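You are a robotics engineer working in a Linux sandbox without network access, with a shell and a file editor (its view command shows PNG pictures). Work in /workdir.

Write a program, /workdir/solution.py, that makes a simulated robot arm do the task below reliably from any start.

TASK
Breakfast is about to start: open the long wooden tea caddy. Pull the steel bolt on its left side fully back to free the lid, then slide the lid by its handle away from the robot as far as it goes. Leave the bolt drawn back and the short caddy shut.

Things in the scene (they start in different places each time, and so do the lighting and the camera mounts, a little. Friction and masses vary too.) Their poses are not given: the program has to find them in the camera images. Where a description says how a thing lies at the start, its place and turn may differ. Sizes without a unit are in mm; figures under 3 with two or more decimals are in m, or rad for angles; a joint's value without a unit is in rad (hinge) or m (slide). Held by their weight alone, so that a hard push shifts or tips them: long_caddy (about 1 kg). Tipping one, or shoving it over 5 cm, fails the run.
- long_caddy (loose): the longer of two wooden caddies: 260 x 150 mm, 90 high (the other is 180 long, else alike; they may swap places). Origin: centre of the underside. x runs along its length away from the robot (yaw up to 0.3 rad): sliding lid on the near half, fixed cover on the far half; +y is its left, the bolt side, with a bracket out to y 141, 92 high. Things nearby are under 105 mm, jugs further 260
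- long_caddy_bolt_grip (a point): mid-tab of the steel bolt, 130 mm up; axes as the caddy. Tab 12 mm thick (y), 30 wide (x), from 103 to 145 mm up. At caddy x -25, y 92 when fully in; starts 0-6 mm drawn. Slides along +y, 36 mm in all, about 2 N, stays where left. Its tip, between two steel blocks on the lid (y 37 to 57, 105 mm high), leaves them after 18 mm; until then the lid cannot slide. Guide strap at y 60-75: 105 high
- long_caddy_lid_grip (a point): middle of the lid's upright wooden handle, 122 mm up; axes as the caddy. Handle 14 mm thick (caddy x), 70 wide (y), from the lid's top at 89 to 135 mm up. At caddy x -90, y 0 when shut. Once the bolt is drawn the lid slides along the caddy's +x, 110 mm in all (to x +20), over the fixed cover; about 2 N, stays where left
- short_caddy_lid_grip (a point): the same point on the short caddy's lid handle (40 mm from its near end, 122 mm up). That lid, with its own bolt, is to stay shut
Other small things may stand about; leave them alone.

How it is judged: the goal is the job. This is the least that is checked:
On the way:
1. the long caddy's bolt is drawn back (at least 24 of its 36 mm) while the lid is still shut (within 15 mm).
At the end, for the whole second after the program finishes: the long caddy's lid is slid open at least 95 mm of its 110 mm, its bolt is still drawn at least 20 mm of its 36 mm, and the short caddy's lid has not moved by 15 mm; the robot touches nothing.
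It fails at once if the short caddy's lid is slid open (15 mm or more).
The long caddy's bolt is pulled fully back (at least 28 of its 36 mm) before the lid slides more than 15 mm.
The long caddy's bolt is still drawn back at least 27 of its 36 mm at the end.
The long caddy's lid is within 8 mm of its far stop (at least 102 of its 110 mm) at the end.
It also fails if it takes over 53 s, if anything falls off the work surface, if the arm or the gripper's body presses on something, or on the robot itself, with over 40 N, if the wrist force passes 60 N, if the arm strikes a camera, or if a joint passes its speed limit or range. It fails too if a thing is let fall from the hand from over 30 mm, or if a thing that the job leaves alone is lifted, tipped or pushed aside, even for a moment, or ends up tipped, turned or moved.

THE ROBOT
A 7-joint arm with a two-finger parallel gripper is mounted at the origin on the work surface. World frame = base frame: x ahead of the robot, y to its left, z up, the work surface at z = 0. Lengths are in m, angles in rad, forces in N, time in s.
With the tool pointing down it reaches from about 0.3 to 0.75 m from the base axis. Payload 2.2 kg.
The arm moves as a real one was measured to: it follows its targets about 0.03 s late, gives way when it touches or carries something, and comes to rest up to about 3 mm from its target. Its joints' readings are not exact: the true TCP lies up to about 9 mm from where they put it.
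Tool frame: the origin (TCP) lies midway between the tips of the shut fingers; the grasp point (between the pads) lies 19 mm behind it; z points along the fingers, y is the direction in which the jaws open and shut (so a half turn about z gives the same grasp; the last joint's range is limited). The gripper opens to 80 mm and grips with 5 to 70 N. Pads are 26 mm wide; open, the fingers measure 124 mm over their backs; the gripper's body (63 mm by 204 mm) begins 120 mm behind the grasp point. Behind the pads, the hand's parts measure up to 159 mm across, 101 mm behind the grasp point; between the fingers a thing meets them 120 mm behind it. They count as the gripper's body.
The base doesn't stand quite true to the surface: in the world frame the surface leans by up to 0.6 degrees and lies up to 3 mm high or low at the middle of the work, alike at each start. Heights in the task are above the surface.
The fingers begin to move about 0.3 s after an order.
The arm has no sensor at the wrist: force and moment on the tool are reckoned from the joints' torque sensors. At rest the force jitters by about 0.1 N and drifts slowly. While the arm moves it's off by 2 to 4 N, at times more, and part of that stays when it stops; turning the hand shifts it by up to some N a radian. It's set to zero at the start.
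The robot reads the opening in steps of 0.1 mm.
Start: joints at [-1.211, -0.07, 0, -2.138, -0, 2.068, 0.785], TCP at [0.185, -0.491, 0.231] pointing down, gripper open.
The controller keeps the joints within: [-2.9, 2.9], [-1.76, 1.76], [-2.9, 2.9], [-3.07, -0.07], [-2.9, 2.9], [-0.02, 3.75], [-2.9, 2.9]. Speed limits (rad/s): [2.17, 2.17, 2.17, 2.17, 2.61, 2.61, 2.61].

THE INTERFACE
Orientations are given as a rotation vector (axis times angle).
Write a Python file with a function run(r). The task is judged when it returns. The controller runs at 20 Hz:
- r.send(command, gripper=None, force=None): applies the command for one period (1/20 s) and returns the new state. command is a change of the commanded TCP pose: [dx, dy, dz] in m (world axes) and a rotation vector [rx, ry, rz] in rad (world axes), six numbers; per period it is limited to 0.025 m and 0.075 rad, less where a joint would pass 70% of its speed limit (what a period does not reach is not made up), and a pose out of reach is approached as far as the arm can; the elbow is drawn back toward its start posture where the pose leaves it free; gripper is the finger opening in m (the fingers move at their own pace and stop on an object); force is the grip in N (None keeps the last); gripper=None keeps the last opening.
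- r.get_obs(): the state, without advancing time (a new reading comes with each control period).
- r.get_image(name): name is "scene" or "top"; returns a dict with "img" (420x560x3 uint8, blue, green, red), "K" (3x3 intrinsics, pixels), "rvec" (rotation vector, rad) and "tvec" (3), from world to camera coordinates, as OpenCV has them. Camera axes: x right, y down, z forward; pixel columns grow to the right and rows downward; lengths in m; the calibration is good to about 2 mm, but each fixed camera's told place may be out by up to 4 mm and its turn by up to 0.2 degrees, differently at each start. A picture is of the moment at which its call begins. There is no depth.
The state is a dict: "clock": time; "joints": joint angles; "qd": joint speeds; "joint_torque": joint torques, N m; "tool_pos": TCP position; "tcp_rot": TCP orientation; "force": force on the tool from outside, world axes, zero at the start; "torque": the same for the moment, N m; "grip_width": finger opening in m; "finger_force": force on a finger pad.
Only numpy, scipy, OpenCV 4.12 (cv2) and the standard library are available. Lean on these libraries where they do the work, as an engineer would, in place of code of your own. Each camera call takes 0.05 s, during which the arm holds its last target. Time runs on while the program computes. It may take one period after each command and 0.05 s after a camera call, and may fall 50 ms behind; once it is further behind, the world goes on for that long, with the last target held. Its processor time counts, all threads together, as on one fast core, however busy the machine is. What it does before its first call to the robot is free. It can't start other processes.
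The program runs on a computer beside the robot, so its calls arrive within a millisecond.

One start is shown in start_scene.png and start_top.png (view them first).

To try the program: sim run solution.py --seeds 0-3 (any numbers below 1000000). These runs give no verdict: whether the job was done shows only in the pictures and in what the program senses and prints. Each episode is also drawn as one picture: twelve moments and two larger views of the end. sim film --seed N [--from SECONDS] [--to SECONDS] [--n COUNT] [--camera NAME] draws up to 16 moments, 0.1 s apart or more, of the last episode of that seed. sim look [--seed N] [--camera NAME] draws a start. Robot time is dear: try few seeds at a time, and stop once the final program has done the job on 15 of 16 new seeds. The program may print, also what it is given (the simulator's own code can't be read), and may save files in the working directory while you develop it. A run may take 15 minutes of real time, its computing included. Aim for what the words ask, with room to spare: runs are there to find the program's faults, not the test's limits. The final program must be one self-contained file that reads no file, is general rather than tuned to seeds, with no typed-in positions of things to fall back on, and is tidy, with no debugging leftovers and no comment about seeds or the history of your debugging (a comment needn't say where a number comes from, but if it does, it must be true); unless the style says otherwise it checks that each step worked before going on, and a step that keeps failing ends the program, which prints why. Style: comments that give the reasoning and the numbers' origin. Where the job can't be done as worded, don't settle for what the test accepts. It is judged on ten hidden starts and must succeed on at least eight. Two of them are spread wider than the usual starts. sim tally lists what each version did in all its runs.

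View /workdir/start_scene.png

View /workdir/start_top.png

```bash
cd /workdir; ls -la; sim --help; sim run --help; sim look --help; nproc; python3 -c "import cv2,scipy;print(cv2.__version__,scipy.__version__)"
```

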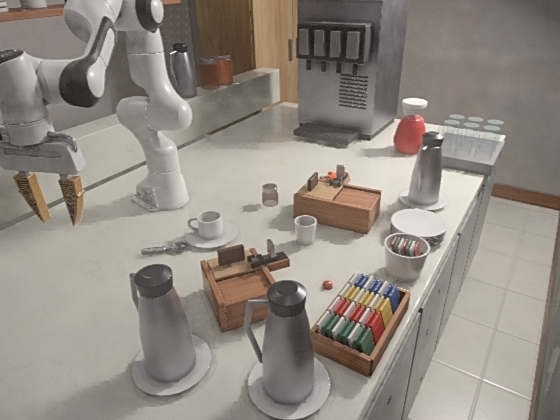

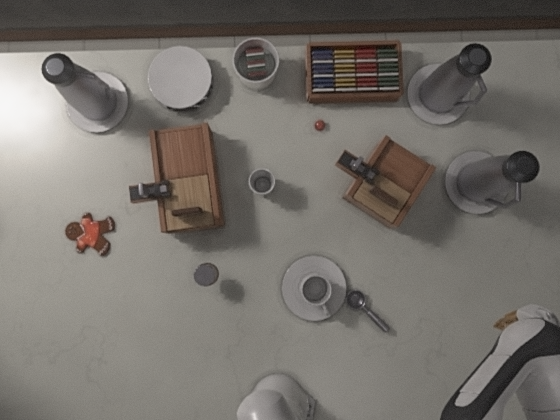

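```text
total 636
drwxr-xr-x  3 agent agent   4096 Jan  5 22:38 .
drwxr-xr-x 23 root  root    4096 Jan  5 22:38 ..
drwxr-xr-x  2 agent agent   4096 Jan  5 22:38 pics
-rw-r--r--  1 agent agent 327476 Jan  1  1970 start_scene.png
-rw-r--r--  1 agent agent 309293 Jan  1  1970 start_top.png
usage: sim [-h] {run,look,film,tally} ...

positional arguments:
  {run,look,film,tally}

options:
  -h, --help            show this help message and exit
usage: sim run [-h] [--seeds SEEDS] [--film] program

positional arguments:
  program

options:
  -h, --help     show this help message and exit
  --seeds SEEDS
  --film
usage: sim look [-h] [--seed SEED] [--camera CAMERA]

options:
  -h, --help       show this help message and exit
  --seed SEED
  --camera CAMERA
4
4.12.0 1.16.1
```

```bash
cd /workdir; mkdir -p data; cat > grab.py <<'E'
import pickle,os,time,numpy as np
def run(r):
    d={n:r.get_image(n) for n in("top","scene")}
    d['obs']=r.get_obs()
    d['more']=[{n:r.get_image(n)['img'] for n in("top","scene")} for _ in range(2)]
    f="data/%d.pkl"%(int(d['top']['img'].astype(int).sum()))
    pickle.dump(d,open(f,"wb"));print(f)
    for n in("top","scene"):print({k:np.round(v,3).tolist() for k,v in d[n].items() if k!='img'})
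E
time sim run grab.py --seeds 0-11; ls pics data; sim tally
```

```text
seed 0: ran (1.6 s)
  peaks (forces smoothed over 0.04 s; joint_speed as a share of its limit): {'wrist_N': 0.05, 'joint_speed': 0.0}
  printed:
    data/79402275.pkl
    {'K': [[476.513, 0.0, 272.288], [0.0, 476.513, 211.138], [0.0, 0.0, 1.0]], 'rvec': [2.174, -2.187, 0.1], 'tvec': [0.0, 0.482, 1.199]}
    {'K': [[425.961, 0.0, 280.699], [0.0, 425.961, 208.539], [0.0, 0.0, 1.0]], 'rvec': [2.043, 0.635, -0.358], 'tvec': [-0.39, -0.051, 1.585]}
seed 1: ran (1.6 s)
  peaks (forces smoothed over 0.04 s; joint_speed as a share of its limit): {'wrist_N': 0.05, 'joint_speed': 0.0}
  printed:
    data/84734452.pkl
    {'K': [[476.513, 0.0, 272.288], [0.0, 476.513, 211.138], [0.0, 0.0, 1.0]], 'rvec': [2.152, -2.196, 0.107], 'tvec': [0.02, 0.48, 1.218]}
    {'K': [[425.961, 0.0, 280.699], [0.0, 425.961, 208.539], [0.0, 0.0, 1.0]], 'rvec': [2.012, 0.62, -0.354], 'tvec': [-0.396, -0.042, 1.58]}
seed 2: ran (1.6 s)
  peaks (forces smoothed over 0.04 s; joint_speed as a share of its limit): {'wrist_N': 0.05, 'joint_speed': 0.0}
  printed:
    data/78116191.pkl
    {'K': [[476.513, 0.0, 272.288], [0.0, 476.513, 211.138], [0.0, 0.0, 1.0]], 'rvec': [2.207, -2.171, 0.131], 'tvec': [-0.011, 0.484, 1.223]}
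    {'K': [[425.961, 0.0, 280.699], [0.0, 425.961, 208.539], [0.0, 0.0, 1.0]], 'rvec': [2.048, 0.622, -0.384], 'tvec': [-0.39, -0.055, 1.59]}
seed 3: ran (1.6 s)
  peaks (forces smoothed over 0.04 s; joint_speed as a share of its limit): {'wrist_N': 0.05, 'joint_speed': 0.0}
  printed:
    data/79115743.pkl
    {'K': [[476.513, 0.0, 272.288], [0.0, 476.513, 211.138], [0.0, 0.0, 1.0]], 'rvec': [2.212, -2.162, 0.059], 'tvec': [0.015, 0.461, 1.237]}
    {'K': [[425.961, 0.0, 280.699], [0.0, 425.961, 208.539], [0.0, 0.0, 1.0]], 'rvec': [2.041, 0.636, -0.368], 'tvec': [-0.388, -0.066, 1.599]}
seed 4: ran (1.6 s)
  peaks (forces smoothed over 0.04 s; joint_speed as a share of its limit): {'wrist_N': 0.05, 'joint_speed': 0.0}
  printed:
    data/77953336.pkl
    {'K': [[476.513, 0.0, 272.288], [0.0, 476.513, 211.138], [0.0, 0.0, 1.0]], 'rvec': [2.179, -2.151, 0.094], 'tvec': [0.011, 0.486, 1.221]}
    {'K': [[425.961, 0.0, 280.699], [0.0, 425.961, 208.539], [0.0, 0.0, 1.0]], 'rvec': [2.023, 0.637, -0.383], 'tvec': [-0.383, -0.028, 1.584]}
seed 5: ran (1.6 s)
  peaks (forces smoothed over 0.04 s; joint_speed as a share of its limit): {'wrist_N': 0.05, 'joint_speed': 0.0}
  printed:
    data/81381745.pkl
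    {'K': [[476.513, 0.0, 272.288], [0.0, 476.513, 211.138], [0.0, 0.0, 1.0]], 'rvec': [2.175, -2.206, 0.112], 'tvec': [0.007, 0.47, 1.216]}
    {'K': [[425.961, 0.0, 280.699], [0.0, 425.961, 208.539], [0.0, 0.0, 1.0]], 'rvec': [2.023, 0.637, -0.343], 'tvec': [-0.403, -0.051, 1.587]}
seed 6: ran (1.6 s)
  peaks (forces smoothed over 0.04 s; joint_speed as a share of its limit): {'wrist_N': 0.05, 'joint_speed': 0.0}
  printed:
    data/73975667.pkl
    {'K': [[476.513, 0.0, 272.288], [0.0, 476.513, 211.138], [0.0, 0.0, 1.0]], 'rvec': [2.202, -2.175, 0.08], 'tvec': [-0.01, 0.484, 1.221]}
    {'K': [[425.961, 0.0, 280.699], [0.0, 425.961, 208.539], [0.0, 0.0, 1.0]], 'rvec': [2.032, 0.628, -0.356], 'tvec': [-0.395, -0.043, 1.585]}
seed 7: ran (1.6 s)
  peaks (forces smoothed over 0.04 s; joint_speed as a share of its limit): {'wrist_N': 0.05, 'joint_speed': 0.0}
  printed:
    data/77674199.pkl
    {'K': [[476.513, 0.0, 272.288], [0.0, 476.513, 211.138], [0.0, 0.0, 1.0]], 'rvec': [2.197, -2.135, 0.092], 'tvec': [0.009, 0.478, 1.202]}
    {'K': [[425.961, 0.0, 280.699], [0.0, 425.961, 208.539], [0.0, 0.0, 1.0]], 'rvec': [2.037, 0.584, -0.374], 'tvec': [-0.394, -0.041, 1.573]}
seed 8: ran (1.6 s)
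  peaks (forces smoothed over 0.04 s; joint_speed as a share of its limit): {'wrist_N': 0.05, 'joint_speed': 0.0}
  printed:
    data/73994264.pkl
    {'K': [[476.513, 0.0, 272.288], [0.0, 476.513, 211.138], [0.0, 0.0, 1.0]], 'rvec': [2.228, -2.173, 0.106], 'tvec': [-0.021, 0.477, 1.223]}
    {'K': [[425.961, 0.0, 280.699], [0.0, 425.961, 208.539], [0.0, 0.0, 1.0]], 'rvec': [2.006, 0.642, -0.395], 'tvec': [-0.371, -0.038, 1.595]}
seed 9: ran (1.6 s)
  peaks (forces smoothed over 0.04 s; joint_speed as a share of its limit): {'wrist_N': 0.05, 'joint_speed': 0.0}
  printed:
    data/83461670.pkl
    {'K': [[476.513, 0.0, 272.288], [0.0, 476.513, 211.138], [0.0, 0.0, 1.0]], 'rvec': [2.148, -2.204, 0.11], 'tvec': [0.017, 0.487, 1.222]}
    {'K': [[425.961, 0.0, 280.699], [0.0, 425.961, 208.539], [0.0, 0.0, 1.0]], 'rvec': [2.014, 0.621, -0.358], 'tvec': [-0.412, -0.026, 1.57]}
seed 10: ran (1.6 s)
  peaks (forces smoothed over 0.04 s; joint_speed as a share of its limit): {'wrist_N': 0.05, 'joint_speed': 0.0}
  printed:
    data/74057210.pkl
    {'K': [[476.513, 0.0, 272.288], [0.0, 476.513, 211.138], [0.0, 0.0, 1.0]], 'rvec': [2.231, -2.176, 0.064], 'tvec': [-0.018, 0.456, 1.249]}
    {'K': [[425.961, 0.0, 280.699], [0.0, 425.961, 208.539], [0.0, 0.0, 1.0]], 'rvec': [2.046, 0.618, -0.346], 'tvec': [-0.419, -0.06, 1.57]}
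seed 11: ran (1.6 s)
  peaks (forces smoothed over 0.04 s; joint_speed as a share of its limit): {'wrist_N': 0.05, 'joint_speed': 0.0}
  printed:
    data/85380636.pkl
    {'K': [[476.513, 0.0, 272.288], [0.0, 476.513, 211.138], [0.0, 0.0, 1.0]], 'rvec': [2.164, -2.179, 0.085], 'tvec': [0.023, 0.48, 1.231]}
    {'K': [[425.961, 0.0, 280.699], [0.0, 425.961, 208.539], [0.0, 0.0, 1.0]], 'rvec': [2.037, 0.649, -0.369], 'tvec': [-0.373, -0.053, 1.57]}
12 run
data:
73975667.pkl
73994264.pkl
74057210.pkl
77674199.pkl
77953336.pkl
78116191.pkl
79115743.pkl
79402275.pkl
81381745.pkl
83461670.pkl
84734452.pkl
85380636.pkl

pics:
version 1, grab.py: 12 runs, on seeds 0-11; peak wrist force 0 N, highest fall 0 mm, largest shift of a thing to be left alone 0 mm
The program as it stands hasn't run.

real	0m13.839s
user	0m0.023s
sys	0m0.010s
```

```bash
cd /workdir; i=0; for f in 79402275 84734452 78116191 79115743 77953336 81381745 73975667 77674199 73994264 83461670 74057210 85380636; do mv data/$f.pkl data/s$i.pkl; i=$((i+1)); done
cat > m.py <<'E'
import pickle,cv2,numpy as np
D=[pickle.load(open(f'data/s{i}.pkl','rb')) for i in range(12)]
for n in('top','scene'):
    cv2.imwrite(f'pics/m_{n}.png',np.vstack([np.hstack([d[n]['img'] for d in D[i:i+3]]) for i in range(0,12,3)]))
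print(D[0]['obs'])
print(np.std(D[0]['top']['img'].astype(float)-D[0]['more'][0]['top']))
av=lambda d,n:np.mean([d[n]['img']]+[m[n] for m in d['more']],0).astype(np.uint8)
z=lambda a:cv2.resize(a,None,fx=6,fy=6,interpolation=cv2.INTER_CUBIC)
t=av(D[0],'top');s=av(D[0],'scene')
cv2.imwrite('pics/z.png',np.vstack([np.hstack([z(t[115:245,115:245]),z(t[115:245,320:450])]),np.hstack([z(s[140:250,270:400]),z(s[230:340,180:310])])]))
E
python3 m.py
```

View /workdir/pics/m_top.png

View /workdir/pics/m_scene.png

View /workdir/pics/z.png

```text
{'clock': 0.1, 'joints': array([-1.21098845e+00, -7.08303244e-02,  9.78826061e-07, -2.13987711e+00,
        2.03760409e-05,  2.06774632e+00,  7.85011779e-01]), 'qd': array([ 0.00157887,  0.001005  , -0.00235286, -0.00062808,  0.00251054,
       -0.00072803, -0.00052784]), 'joint_torque': array([ 1.54146335e-02, -2.81983862e+01, -2.64156762e-02,  2.32073530e+01,
        5.37223883e-01,  2.57021127e+00, -7.43998744e-02]), 'tool_pos': array([ 0.18459478, -0.49068915,  0.2305922 ]), 'tcp_rot': array([-2.58244378e+00,  1.78769223e+00,  1.66326669e-03]), 'force': array([ 0.04358725, -0.16459964,  0.14024894]), 'torque': array([-0.01760973, -0.02872388, -0.01782576]), 'finger_force': 0.0, 'grip_width': 0.080475}
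3.064841803701743
```

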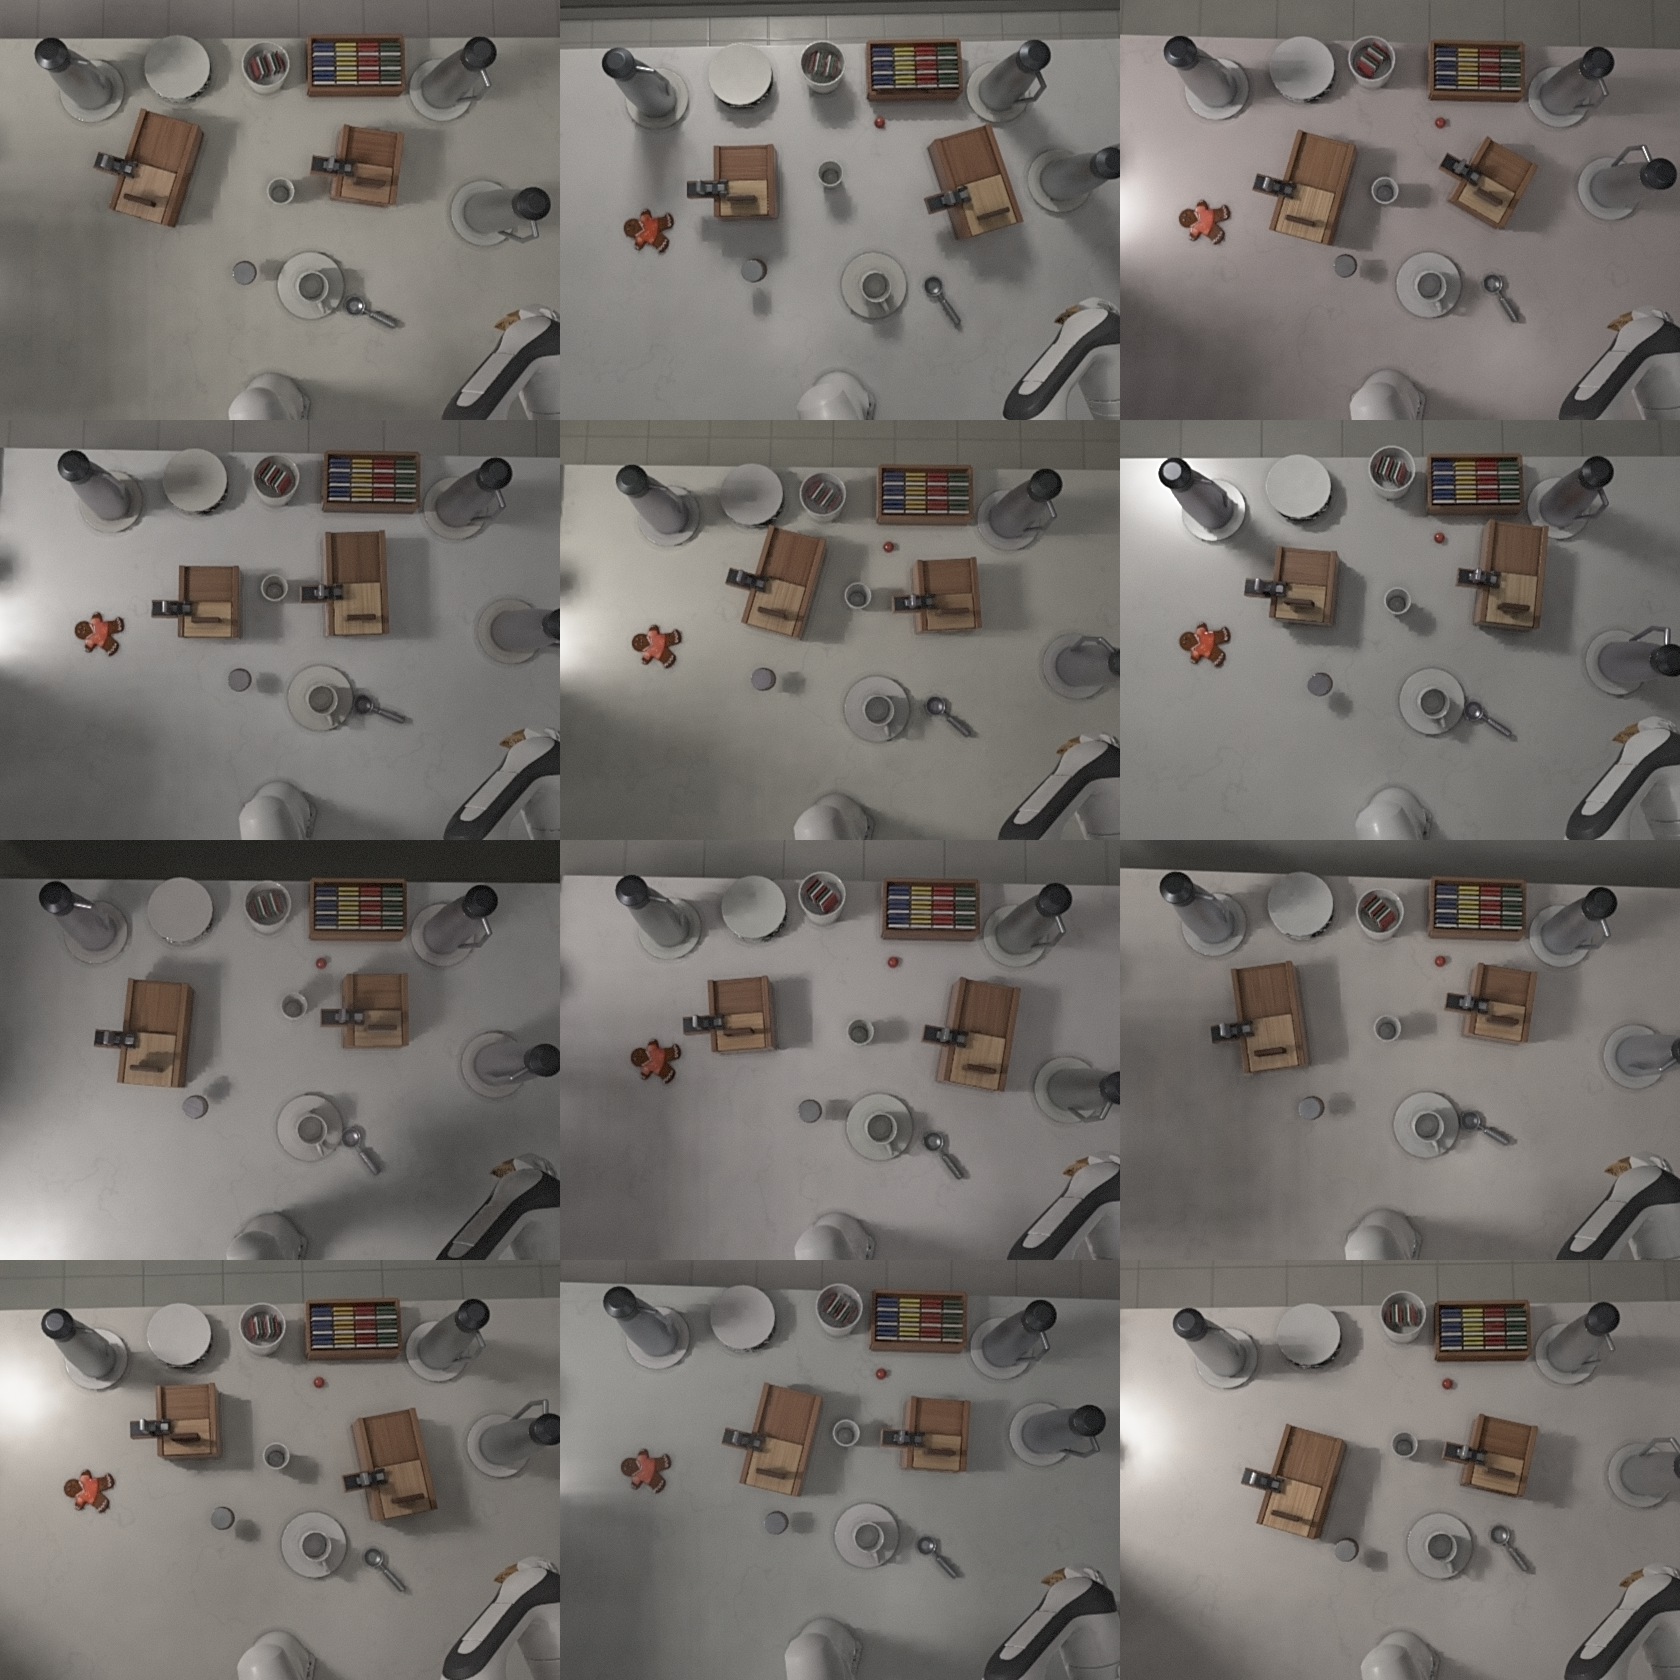

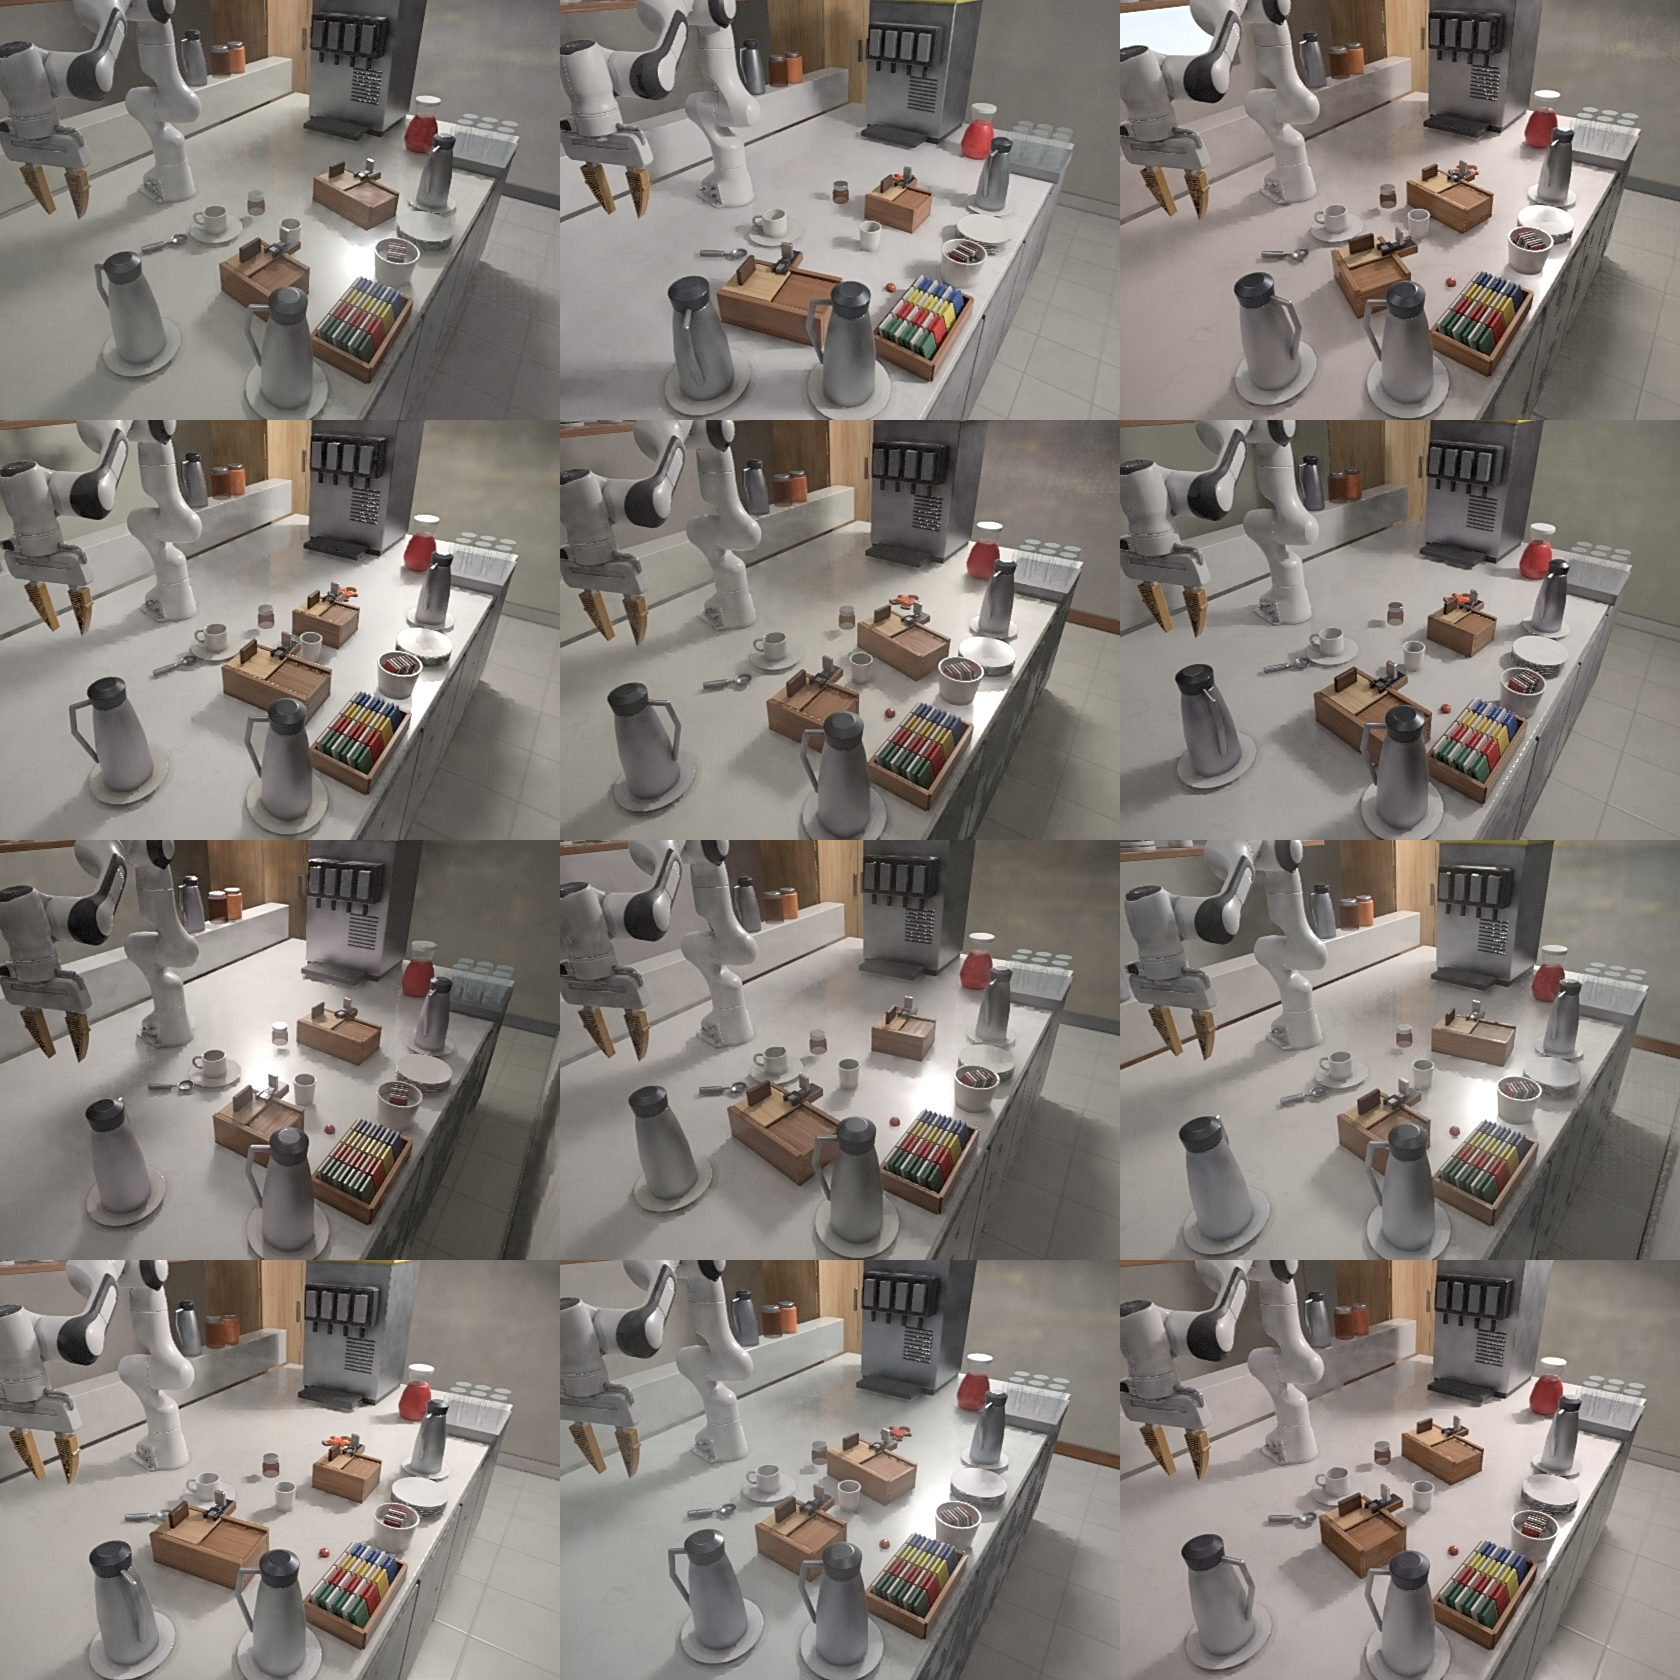

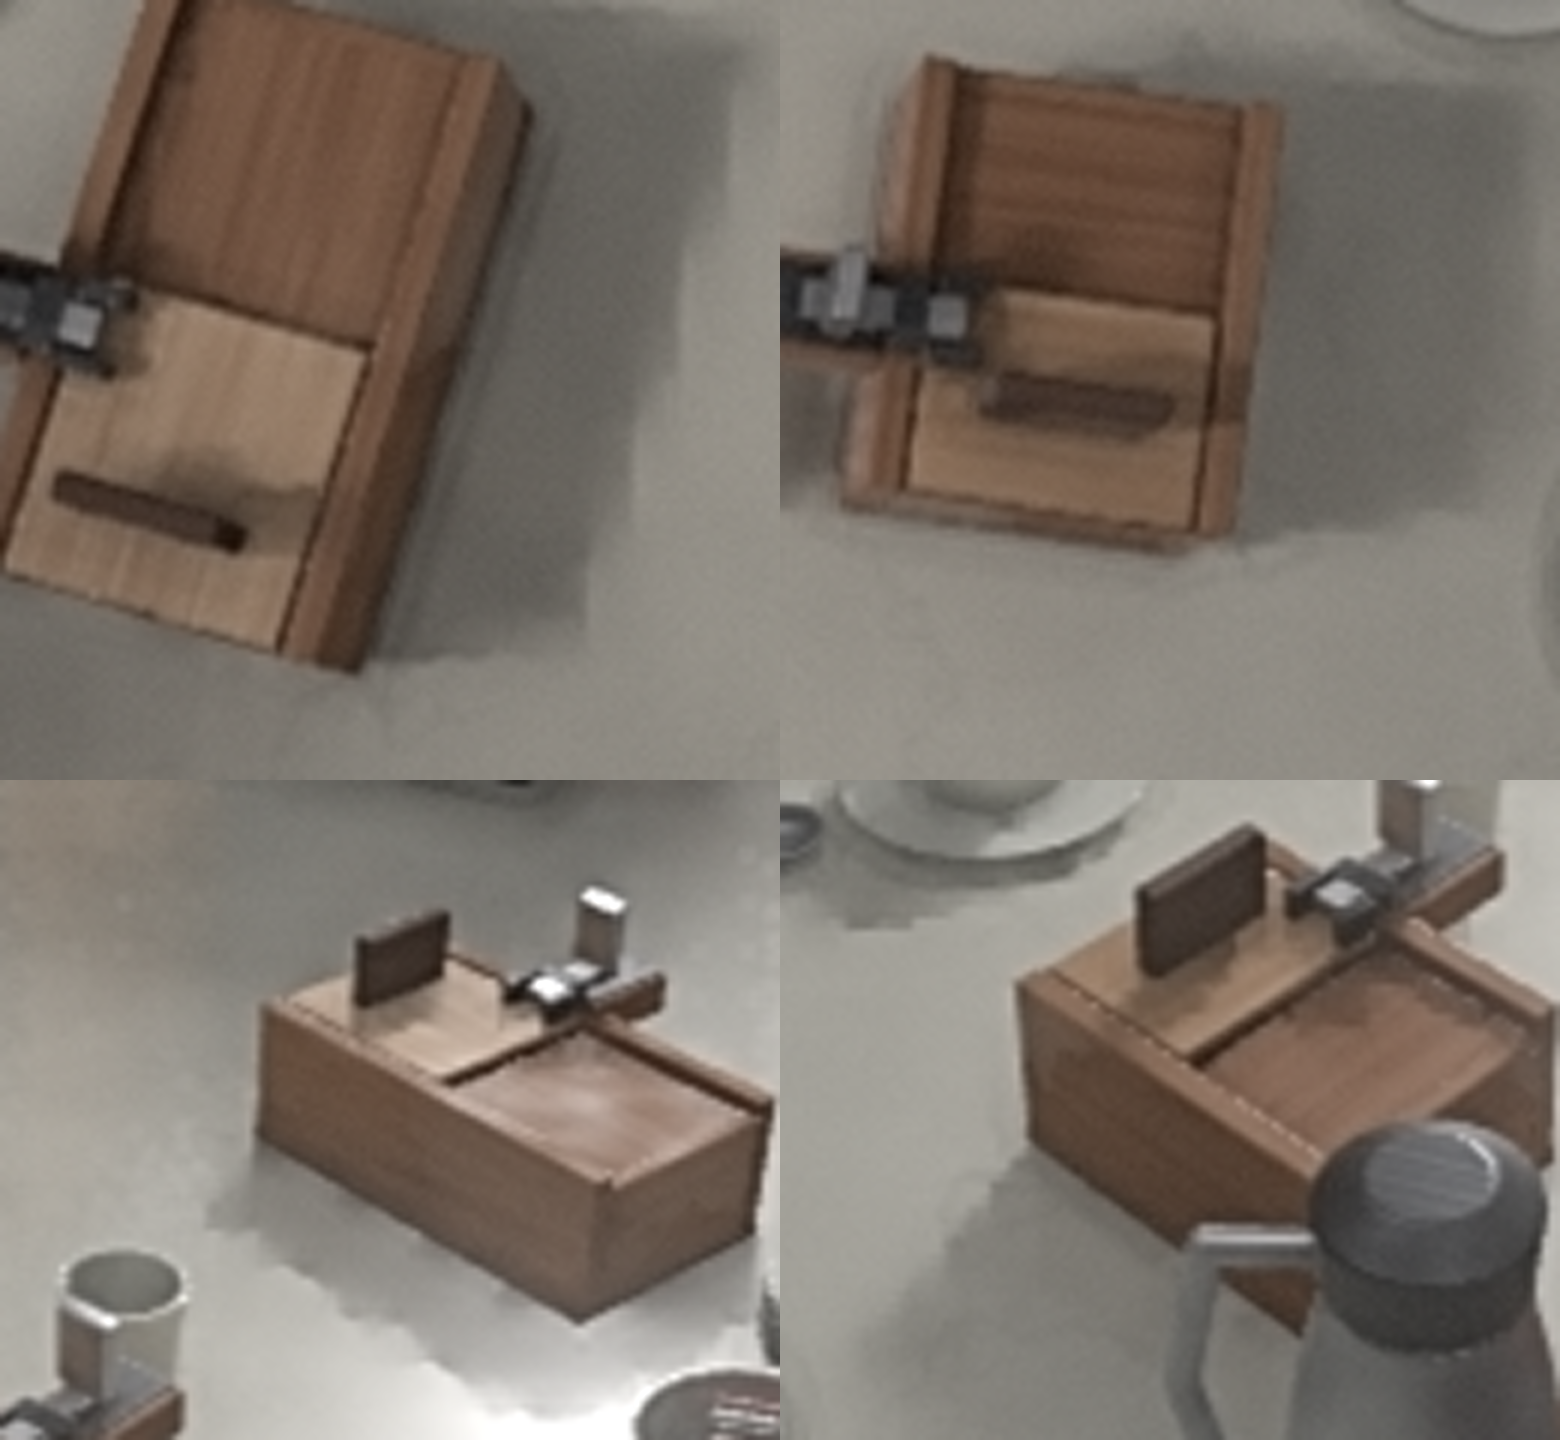

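```bash
cd /workdir; cat > vis.py <<'E'
import cv2
import numpy as np
from scipy.ndimage import map_coordinates
from scipy.optimize import least_squares
from scipy.spatial.transform import Rotation

LONG, SHORT, WIDTH, HEIGHT = 0.260, 0.180, 0.150, 0.090

def to_world(pose, points):
    return Rotation.from_euler("z", pose[2]).apply(points) + [pose[0], pose[1], 0]

class View:
    def __init__(self, shots):
        self.K, self.tvec = np.array(shots[0]["K"]), np.ravel(shots[0]["tvec"])
        self.rot = Rotation.from_rotvec(np.ravel(shots[0]["rvec"])).as_matrix()
        self.img = np.mean([s["img"] for s in shots], axis=0, dtype=np.float32)
        b,g,r = cv2.split(self.img / np.median(self.img[::4, ::4], axis=(0, 1)))
        self.wood = (r-b)/(r+g+b+0.1)
        self.red = r-b
        self.grey = (r+g+b)/3
    def project(self, p):
        q = (p @ self.rot.T + self.tvec) @ self.K.T
        return q[..., :2] / q[..., 2:]
    def sample(self, layer, p):
        uv = self.project(p)
        return map_coordinates(layer, [uv[...,1], uv[...,0]], order=1, mode="nearest")

def coarse(view, length):
    c=0.005
    xs,ys=np.arange(0.1,1.0,c),np.arange(-0.7,0.7,c)
    X,Y=np.meshgrid(xs,ys,indexing='ij')
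    m=np.clip(view.sample(view.wood,np.dstack([X,Y,0*X+HEIGHT]))/0.1,0,1).astype(np.float32)
    n=38
    U,V=np.mgrid[-n:n+1,-n:n+1]*c
    best=(-1,)
    for yaw in np.arange(-0.8,0.81,0.05):
        u=U*np.cos(yaw)+V*np.sin(yaw);v=-U*np.sin(yaw)+V*np.cos(yaw)
        d=np.maximum(abs(u)-length/2,abs(v)-WIDTH/2)
        i=d<0;ends=(d>0)&(d<.03)&(abs(v)<WIDTH/2);sides=(d>0)&(d<.03)&(abs(u)<length/2)
        t=(i/i.sum()-.5*ends/ends.sum()-.5*sides/sides.sum()).astype(np.float32)
        _,s,_,(col,row)=cv2.minMaxLoc(cv2.matchTemplate(m,t,cv2.TM_CCORR))
        if s>best[0]:best=(s,np.array([xs[row+n],ys[col+n],yaw]))
    return best

def outline(view,pose,length):
    C=np.array([[x*length/2,y*WIDTH/2,z] for x in(-1,1) for y in(-1,1) for z in(0,HEIGHT)])
    uv=view.project(to_world(pose,C))
    h=cv2.convexHull(uv.astype(np.float32),returnPoints=False).ravel()
    P=[];N=[]
    for a,b in zip(h,np.roll(h,-1)):
        d=uv[b]-uv[a];L=np.linalg.norm(d);n=np.array([d[1],-d[0]])/L
        n*=np.sign(n@(uv[a]-uv.mean(0)))
        for t in np.arange(3,L-3,2)/L:P.append(C[a]+t*(C[b]-C[a]));N.append(n)
    return np.array(P),np.array(N)

def refine(view,pose,length):
    for reach in(8,4,3):
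        P,N=outline(view,pose,length)
        s=np.arange(-reach,reach+.01,.25)
        uv=view.project(to_world(pose,P))[:,None]+s[:,None]*N[:,None]
        f=lambda q:map_coordinates(view.wood,[q[...,1],q[...,0]],order=1,mode='nearest')
        step=f(uv-N[:,None])-f(uv+N[:,None])
        e=uv[np.arange(len(P)),step.argmax(1)]
        res=lambda p:((view.project(to_world(p,P))-e)*N).sum(1)
        pose=least_squares(res,pose,loss='cauchy',f_scale=.7,x_scale=[.002,.002,.02]).x
    return pose,res(pose),e
E
cat > t.py <<'E'
from vis import *
import pickle,time
ims=[];ov=[]
for i in range(12):
    d=pickle.load(open(f'data/s{i}.pkl','rb'))
    v=View([d['top']]+[{'img':m['top']} for m in d['more']])
    sc=View([d['scene']]+[{'img':m['scene']} for m in d['more']])
    t=time.process_time();s,p=coarse(v,LONG);s2,p2=coarse(v,SHORT)
    q,r,e=refine(v,p,LONG);q2,r2,_=refine(v,p2,LONG);q3,r3,_=refine(sc,q,LONG)
    print(i,round(s,2),round(s2,2),p2.round(2),q.round(4),(abs(r)<1).mean().round(2),np.median(r).round(2),(abs(r2)<1).mean().round(2),'scene',((q3-q)*1000).round(1),(abs(r3)<1).mean().round(2),round(time.process_time()-t,2))
    X,Y=np.meshgrid(np.arange(.16,-.16,-.0007),np.arange(.17,-.11,-.0007),indexing='ij')
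    uv=v.project(to_world(q,np.dstack([X,Y,0*X+.09]).reshape(-1,3))).reshape(X.shape+(2,)).astype(np.float32)
    im=np.clip(cv2.remap(v.img,uv,None,cv2.INTER_CUBIC)*1.5,0,255).astype(np.uint8)
    H,_=cv2.findHomography(uv[::50,::50].reshape(-1,2),np.dstack(np.meshgrid(np.arange(X.shape[1]),np.arange(X.shape[0])))[::50,::50].reshape(-1,2).astype(np.float32))
    for x0,x1,y0,y1,z in[(-.13,.13,-.075,.075,.09),(-.04,-.01,.086,.098,.145),(-.097,-.083,-.035,.035,.135)]:
        for c in cv2.perspectiveTransform(v.project(to_world(q,[[x0,y0,z],[x1,y0,z],[x1,y1,z],[x0,y1,z]]))[None],H)[0]:cv2.circle(im,tuple(c.round().astype(int)),2,(0,255,0),-1)
    ims.append(im)
print(-v.rot.T@v.tvec,-sc.rot.T@sc.tvec)
cv2.imwrite('pics/r.png',np.vstack([np.hstack(ims[i:i+4]) for i in(0,4,8)]))
E
python3 t.py
```

View /workdir/pics/r.png

```text
0 0.74 0.77 [ 0.59 -0.23 -0.15] [ 0.586   0.2856 -0.294 ] 0.91 0.25 0.59 scene [-6.7  8.4 -1.8] 0.65 0.07
1 0.76 0.82 [0.56 0.23 0.  ] [ 0.5438 -0.3523  0.2686] 0.83 0.53 0.41 scene [ 8.4 -8.3 -2.2] 0.62 0.31
2 0.83 0.73 [ 0.56 -0.25 -0.5 ] [ 0.5347  0.198  -0.2407] 0.7 0.47 0.43 scene [-3.9  2.3 -3.8] 0.43 0.29
3 0.89 0.87 [0.53 0.19 0.  ] [ 0.5806 -0.1806  0.0524] 0.51 0.82 0.42 scene [ 0.6  1.4 -8.6] 0.43 0.3
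4 0.84 0.83 [ 0.58 -0.27  0.  ] [ 0.6056  0.1486 -0.2595] 0.43 1.22 0.6 scene [-2.  -1.5 12.9] 0.54 0.29
5 0.71 0.79 [ 0.58  0.22 -0.1 ] [ 0.6137 -0.303  -0.128 ] 0.72 0.22 0.3 scene [ -3.5  -2.3 -18.6] 0.6 0.32
6 0.79 0.77 [ 0.59 -0.26  0.  ] [ 0.5219  0.2896 -0.0726] 0.85 0.5 0.55 scene [ 1.7  1.5 13.7] 0.49 0.3
7 0.83 0.86 [0.56 0.25 0.1 ] [ 0.5228 -0.3392 -0.1645] 0.74 0.36 0.31 scene [ 0.4  2.9 -8.5] 0.53 0.27
8 0.82 0.79 [ 0.6  -0.27 -0.15] [0.548  0.297  0.1807] 0.72 0.31 0.58 scene [11.  -5.8 10.7] 0.64 0.29
9 0.77 0.8 [0.62 0.22 0.  ] [ 0.4921 -0.3048  0.1699] 0.9 0.0 0.36 scene [-6.3  2.7 -1.5] 0.48 0.29
10 0.85 0.81 [ 0.55 -0.26 -0.05] [ 0.5286  0.1253 -0.2111] 0.76 0.67 0.61 scene [2.3 3.3 5.1] 0.41 0.29
11 0.82 0.81 [ 0.51 -0.25 -0.25] [ 0.4512  0.2496 -0.2843] 0.88 0.47 0.48 scene [ 1.4 -2.7 -6.3] 0.47 0.32
[0.36919766 0.00762858 1.26833448] [ 1.09981654 -0.8987315   0.76704073]
```

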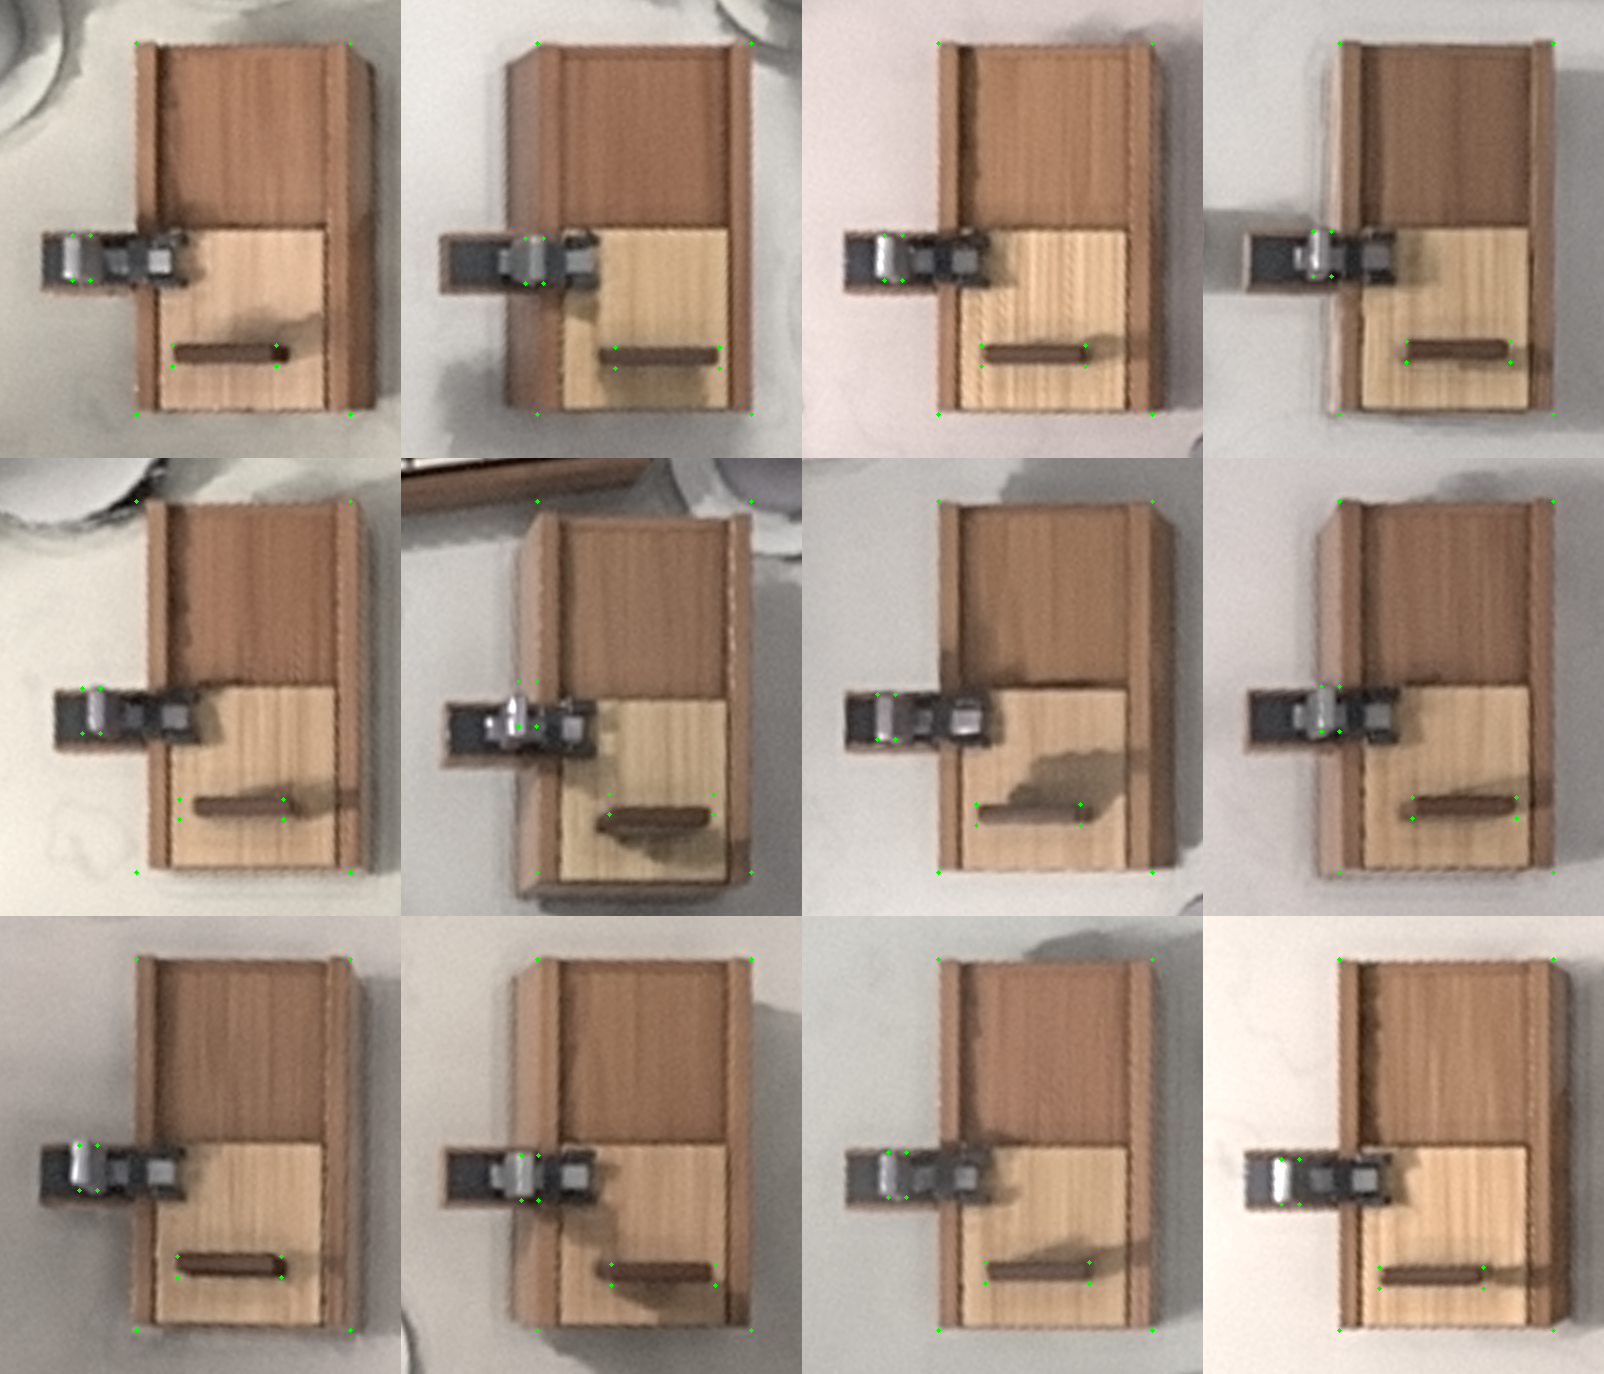

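```bash
cd /workdir; python3 - <<'E'
s=open('vis.py').read()
s=s[:s.index('def outline')]+'''
def model_edges(view, pose):
    eye = Rotation.from_euler("z", -pose[2]).apply(-view.rot.T @ view.tvec - [pose[0], pose[1], 0])*1000
    E=[((130,-55,82),(130,55,82),(1,0),"wood",0),
       ((0,-52,89),(0,25,89),(1,0),"grey",1),
       ((-126,-52,89),(-126,52,89),(-1,0),"grey",1),
       ((-120,-58,89),(-6,-58,89),(0,-1),"grey",1),
       ((-120,58,89),(-55,58,89),(0,1),"grey",1),
       ((-5,110,93),(-5,135,93),(-1,0),"grey",0),
       ((-45,80,93),(-45,135,93),(1,0),"grey",0)]
    for side in(-1,1):
        if side*eye[1]<75:E.append(((-125,75*side,90),(125,75*side,90),(0,side),"wood",0))
    rows=[]
    for a,b,n,layer,lid in E:
        for p in np.linspace(a,b,int(np.linalg.norm(np.subtract(a,b))/4)):rows.append((p/1000,(*n,0),layer=="wood",lid))
    return [np.array(c) for c in zip(*rows)]
def refine(view,pose,slide=0):
    for reach in(.020,.008,.005):
        P,N,W,L=model_edges(view,pose)
        P[:,0]+=L*slide
        s=np.arange(-reach,reach,.0005)
        n=to_world((0,0,pose[2]),N)
        q=to_world(pose,P)[:,None]+s[:,None]*n[:,None]
        f=lambda q:np.where(W[:,None],view.sample(view.wood,q),view.sample(view.grey,q))
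        step=f(q-.002*n[:,None])-f(q+.002*n[:,None])
        e=q[np.arange(len(P)),step.argmax(1)]
        res=lambda p:((to_world(p,P)-e)*n).sum(1)*1000
        pose=least_squares(res,pose,loss='cauchy',f_scale=1.5,x_scale=[.002,.002,.02]).x
    r=res(pose)
    keys=[tuple(np.r_[a,(a@p*1000).round()]) for a,p in zip(N,P)]
    print('   ',{(int(k[0]),int(k[1]),int(k[3])):float(np.median([x for x,kk in zip(r,keys) if kk==k]).round(1)) for k in dict.fromkeys(keys)})
    return pose,r,e
'''
open('vis.py','w').write(s)
t=open('t.py').read().split('\n')
t[8]="    q,r,e=refine(v,p)"
t[9]="    print(i,round(s,2),q.round(4),((q-p)*1000).round(),(abs(r)<2.5).mean().round(2))"
open('t.py','w').write('\n'.join(t))
E
python3 t.py
cat vis.py > exp.py; cat >> exp.py <<'E'
import pickle
class Arm:
    def __init__(s,r):
        s.r=r;s.o=r.get_obs();s.p=np.array(s.o['tool_pos']);s.R=Rotation.from_rotvec(s.o['tcp_rot']);s.log=[];s.tag=''
    def step(s,p=None,R=None,**k):
        p=s.p if p is None else p;R=s.R if R is None else R
        s.o=s.r.send(np.r_[p-s.p,(R*s.R.inv()).as_rotvec()],**k);s.p,s.R=p,R
        s.log.append(dict(s.o,cmd=p,tag=s.tag))
    def wait(s,t,**k):
        for _ in range(round(t*20)):s.step(**k)
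    def move(s,p,h=None,v=.3):
        p0,R0=s.p,s.R
        w=np.zeros(3) if h is None else (Rotation.from_euler('xz',[np.pi,h])*R0.inv()).as_rotvec()
        n=int(20*max(.5,1.5*np.linalg.norm(p-p0)/v,1.5*np.linalg.norm(w)/1.1))
        for t in np.arange(1,n+1)/n:
            u=t*t*(3-2*t);s.step(p0+u*(p-p0),Rotation.from_rotvec(u*w)*R0)
def run(r):
    a=Arm(r);pics=[]
    def look():
        pics.append({n:[r.get_image(n) for _ in range(2)] for n in('top','scene')});return View(pics[-1]['top'])
    v=look();pose=refine(v,coarse(v,LONG)[1])[0];print(pose)
    W=lambda *p:to_world(pose,p);ex,ey,ez=to_world((0,0,pose[2]),np.eye(3))
    a.step(gripper=0,force=20)
    a.move(a.p+[0,0,.08]);a.move(W(-.04,-.01,.3),pose[2]);a.move(W(-.04,-.01,.115));a.tag='probe';a.wait(.5)
    f0=a.o['force'][2]
    for i in range(60):
        a.step(a.p-ez*.00075)
        if a.o['force'][2]-f0>8:break
    a.wait(.3);dz=a.o['tool_pos'][2]-.089;print('dz',dz);a.tag=''
    a.move(W(-.04,-.01,.175));a.step(gripper=.05);a.move(W(-.025,.097,.175));a.wait(.3);a.move(W(-.025,.097,.114+dz),v=.1)
    look();a.tag='bolt';a.wait(.4);a.wait(1.5,gripper=0,force=20);look()
    for i in range(56):a.step(a.p+ey*.00075)
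    a.wait(.5);look();a.wait(1,gripper=.04);a.tag='';a.move(a.p+ez*.07)
    a.move(W(-.09,0,.175),pose[2]+np.pi/2);a.wait(.5,gripper=.05);a.move(W(-.088,0,.103+dz),v=.1)
    look();a.tag='lid';a.wait(.4);a.wait(1.5,gripper=0,force=20)
    for i in range(118):a.step(a.p+ex*.001)
    a.wait(.5);look();a.wait(1,gripper=.04);a.tag='';a.move(a.p+ez*.15);a.move(np.array([.3,-np.sign(pose[1])*.15,.3]),0.5);look()
    pickle.dump((pose,a.log,pics),open('data/e_%d.pkl'%(pose[1]>0),'wb'))
E
sim run exp.py --seeds 0-1; python3 -c "import matplotlib"; ls pics
```

```text
    {(1, 0, 130): -0.9, (1, 0, 0): 1.6, (-1, 0, 126): -0.1, (0, -1, 58): -0.8, (0, 1, 58): -4.7, (-1, 0, 5): 2.5, (1, 0, -45): 0.5, (0, 1, 75): -0.1}
0 0.74 [ 0.5826  0.2719 -0.292 ] [ -2.  -3. -42.] 0.8
    {(1, 0, 130): 1.0, (1, 0, 0): 0.0, (-1, 0, 126): 1.7, (0, -1, 58): -0.5, (0, 1, 58): 2.0, (-1, 0, 5): 2.5, (1, 0, -45): -0.0, (0, -1, 75): 0.5}
1 0.76 [ 0.5437 -0.3519  0.2741] [-1. -2. 24.] 0.95
    {(1, 0, 130): -0.4, (1, 0, 0): 1.6, (-1, 0, 126): 0.4, (0, -1, 58): 2.0, (0, 1, 58): -0.5, (-1, 0, 5): 1.9, (1, 0, -45): 2.1, (0, 1, 75): 0.5}
2 0.83 [ 0.5349  0.198  -0.2476] [-0.  3.  2.] 0.89
    {(1, 0, 130): -0.5, (1, 0, 0): 0.5, (-1, 0, 126): 0.5, (0, -1, 58): 0.5, (0, 1, 58): 0.2, (-1, 0, 5): -0.3, (1, 0, -45): 1.5, (0, -1, 75): -0.2}
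3 0.89 [ 0.5811 -0.18    0.0535] [ 1. -0. 54.] 1.0
    {(1, 0, 130): 0.0, (1, 0, 0): 1.0, (-1, 0, 126): 1.5, (0, -1, 58): 2.6, (0, 1, 58): -0.6, (-1, 0, 5): 1.9, (1, 0, -45): 2.4, (0, 1, 75): 0.9}
4 0.84 [ 0.6041  0.1408 -0.2588] [-1.  1. -9.] 0.82
    {(1, 0, 130): -0.6, (1, 0, 0): 0.4, (-1, 0, 126): 0.1, (0, -1, 58): 0.5, (0, 1, 58): 1.0, (-1, 0, 5): 1.4, (1, 0, -45): 4.4, (0, -1, 75): -0.1}
5 0.71 [ 0.6049 -0.3017 -0.13  ] [ 5. -2. 20.] 0.85
    {(1, 0, 130): 0.1, (1, 0, 0): 1.6, (-1, 0, 126): 2.4, (0, -1, 58): -0.9, (0, 1, 58): -2.9, (-1, 0, 5): 2.0, (1, 0, -45): 1.0, (0, 1, 75): -0.4}
6 0.79 [ 0.5202  0.2758 -0.0754] [  0.  -4. -25.] 0.78
    {(1, 0, 130): -0.5, (1, 0, 0): 1.0, (-1, 0, 126): 0.0, (0, -1, 58): -0.0, (0, 1, 58): 1.0, (-1, 0, 5): 2.0, (1, 0, -45): 0.0, (0, -1, 75): 0.0}
7 0.83 [ 0.5237 -0.3392 -0.1631] [ -1.   1. -13.] 0.97
    {(1, 0, 130): 0.0, (1, 0, 0): 0.5, (-1, 0, 126): 0.5, (0, -1, 58): 1.5, (0, 1, 58): 0.5, (-1, 0, 5): 0.3, (1, 0, -45): -0.5, (0, 1, 75): 0.6}
8 0.82 [0.5492 0.2987 0.1604] [ -1.   4. -40.] 0.84
    {(1, 0, 130): -0.0, (1, 0, 0): 1.0, (-1, 0, 126): 0.5, (0, -1, 58): 1.0, (0, 1, 58): 0.8, (-1, 0, 5): 0.8, (1, 0, -45): -0.0, (0, -1, 75): -0.3}
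9 0.77 [ 0.4925 -0.3045  0.166 ] [ -3.   0. -34.] 0.99
    {(1, 0, 130): -0.5, (1, 0, 0): 2.0, (-1, 0, 126): 0.5, (0, -1, 58): 2.5, (0, 1, 58): -0.0, (-1, 0, 5): 1.0, (1, 0, -45): 1.5, (0, 1, 75): 0.5}
10 0.85 [ 0.5286  0.1244 -0.2189] [ -1.  -1. -19.] 0.86
    {(1, 0, 130): 0.0, (1, 0, 0): 1.5, (-1, 0, 126): 1.5, (0, -1, 58): 1.8, (0, 1, 58): -0.4, (-1, 0, 5): 0.5, (1, 0, -45): 0.7, (0, 1, 75): 5.1}
11 0.82 [ 0.451   0.2488 -0.3018] [  1.   4. -52.] 0.78
[0.36919766 0.00762858 1.26833448] [ 1.09981654 -0.8987315   0.76704073]
seed 0: ran (36.05 s)
  peaks (forces smoothed over 0.04 s; joint_speed as a share of its limit): {'wrist_N': 9.3, 'joint_speed': 0.61}
  printed:
        {(1, 0, 130): -1.0, (1, 0, 0): 1.5, (-1, 0, 126): -0.0, (0, -1, 58): -0.8, (0, 1, 58): -4.7, (-1, 0, 5): 2.4, (1, 0, -45): 1.3, (0, 1, 75): -0.4}
    [ 0.58259231  0.27198585 -0.29417237]
    dz 0.0033821484448455785
seed 1: ran (33.8 s)
  peaks (forces smoothed over 0.04 s; joint_speed as a share of its limit): {'wrist_N': 7.92, 'joint_speed': 0.5}
  printed:
        {(1, 0, 130): 1.0, (1, 0, 0): 0.0, (-1, 0, 126): 1.5, (0, -1, 58): -0.5, (0, 1, 58): 2.2, (-1, 0, 5): 2.5, (1, 0, -45): -0.0, (0, -1, 75): 0.5}
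    [ 0.54366084 -0.35190796  0.27374543]
    dz 0.006050190236105937
seed 0 drawn, picture: /workdir/pics/film_14_0.png
seed 1 drawn, picture: /workdir/pics/film_14_1.png
2 run
film_14_0.png
film_14_1.png
m_scene.png
m_top.png
r.png
z.png
Traceback (most recent call last):
  File "<string>", line 1, in <module>
    import matplotlib
ModuleNotFoundError: No module named 'matplotlib'
```

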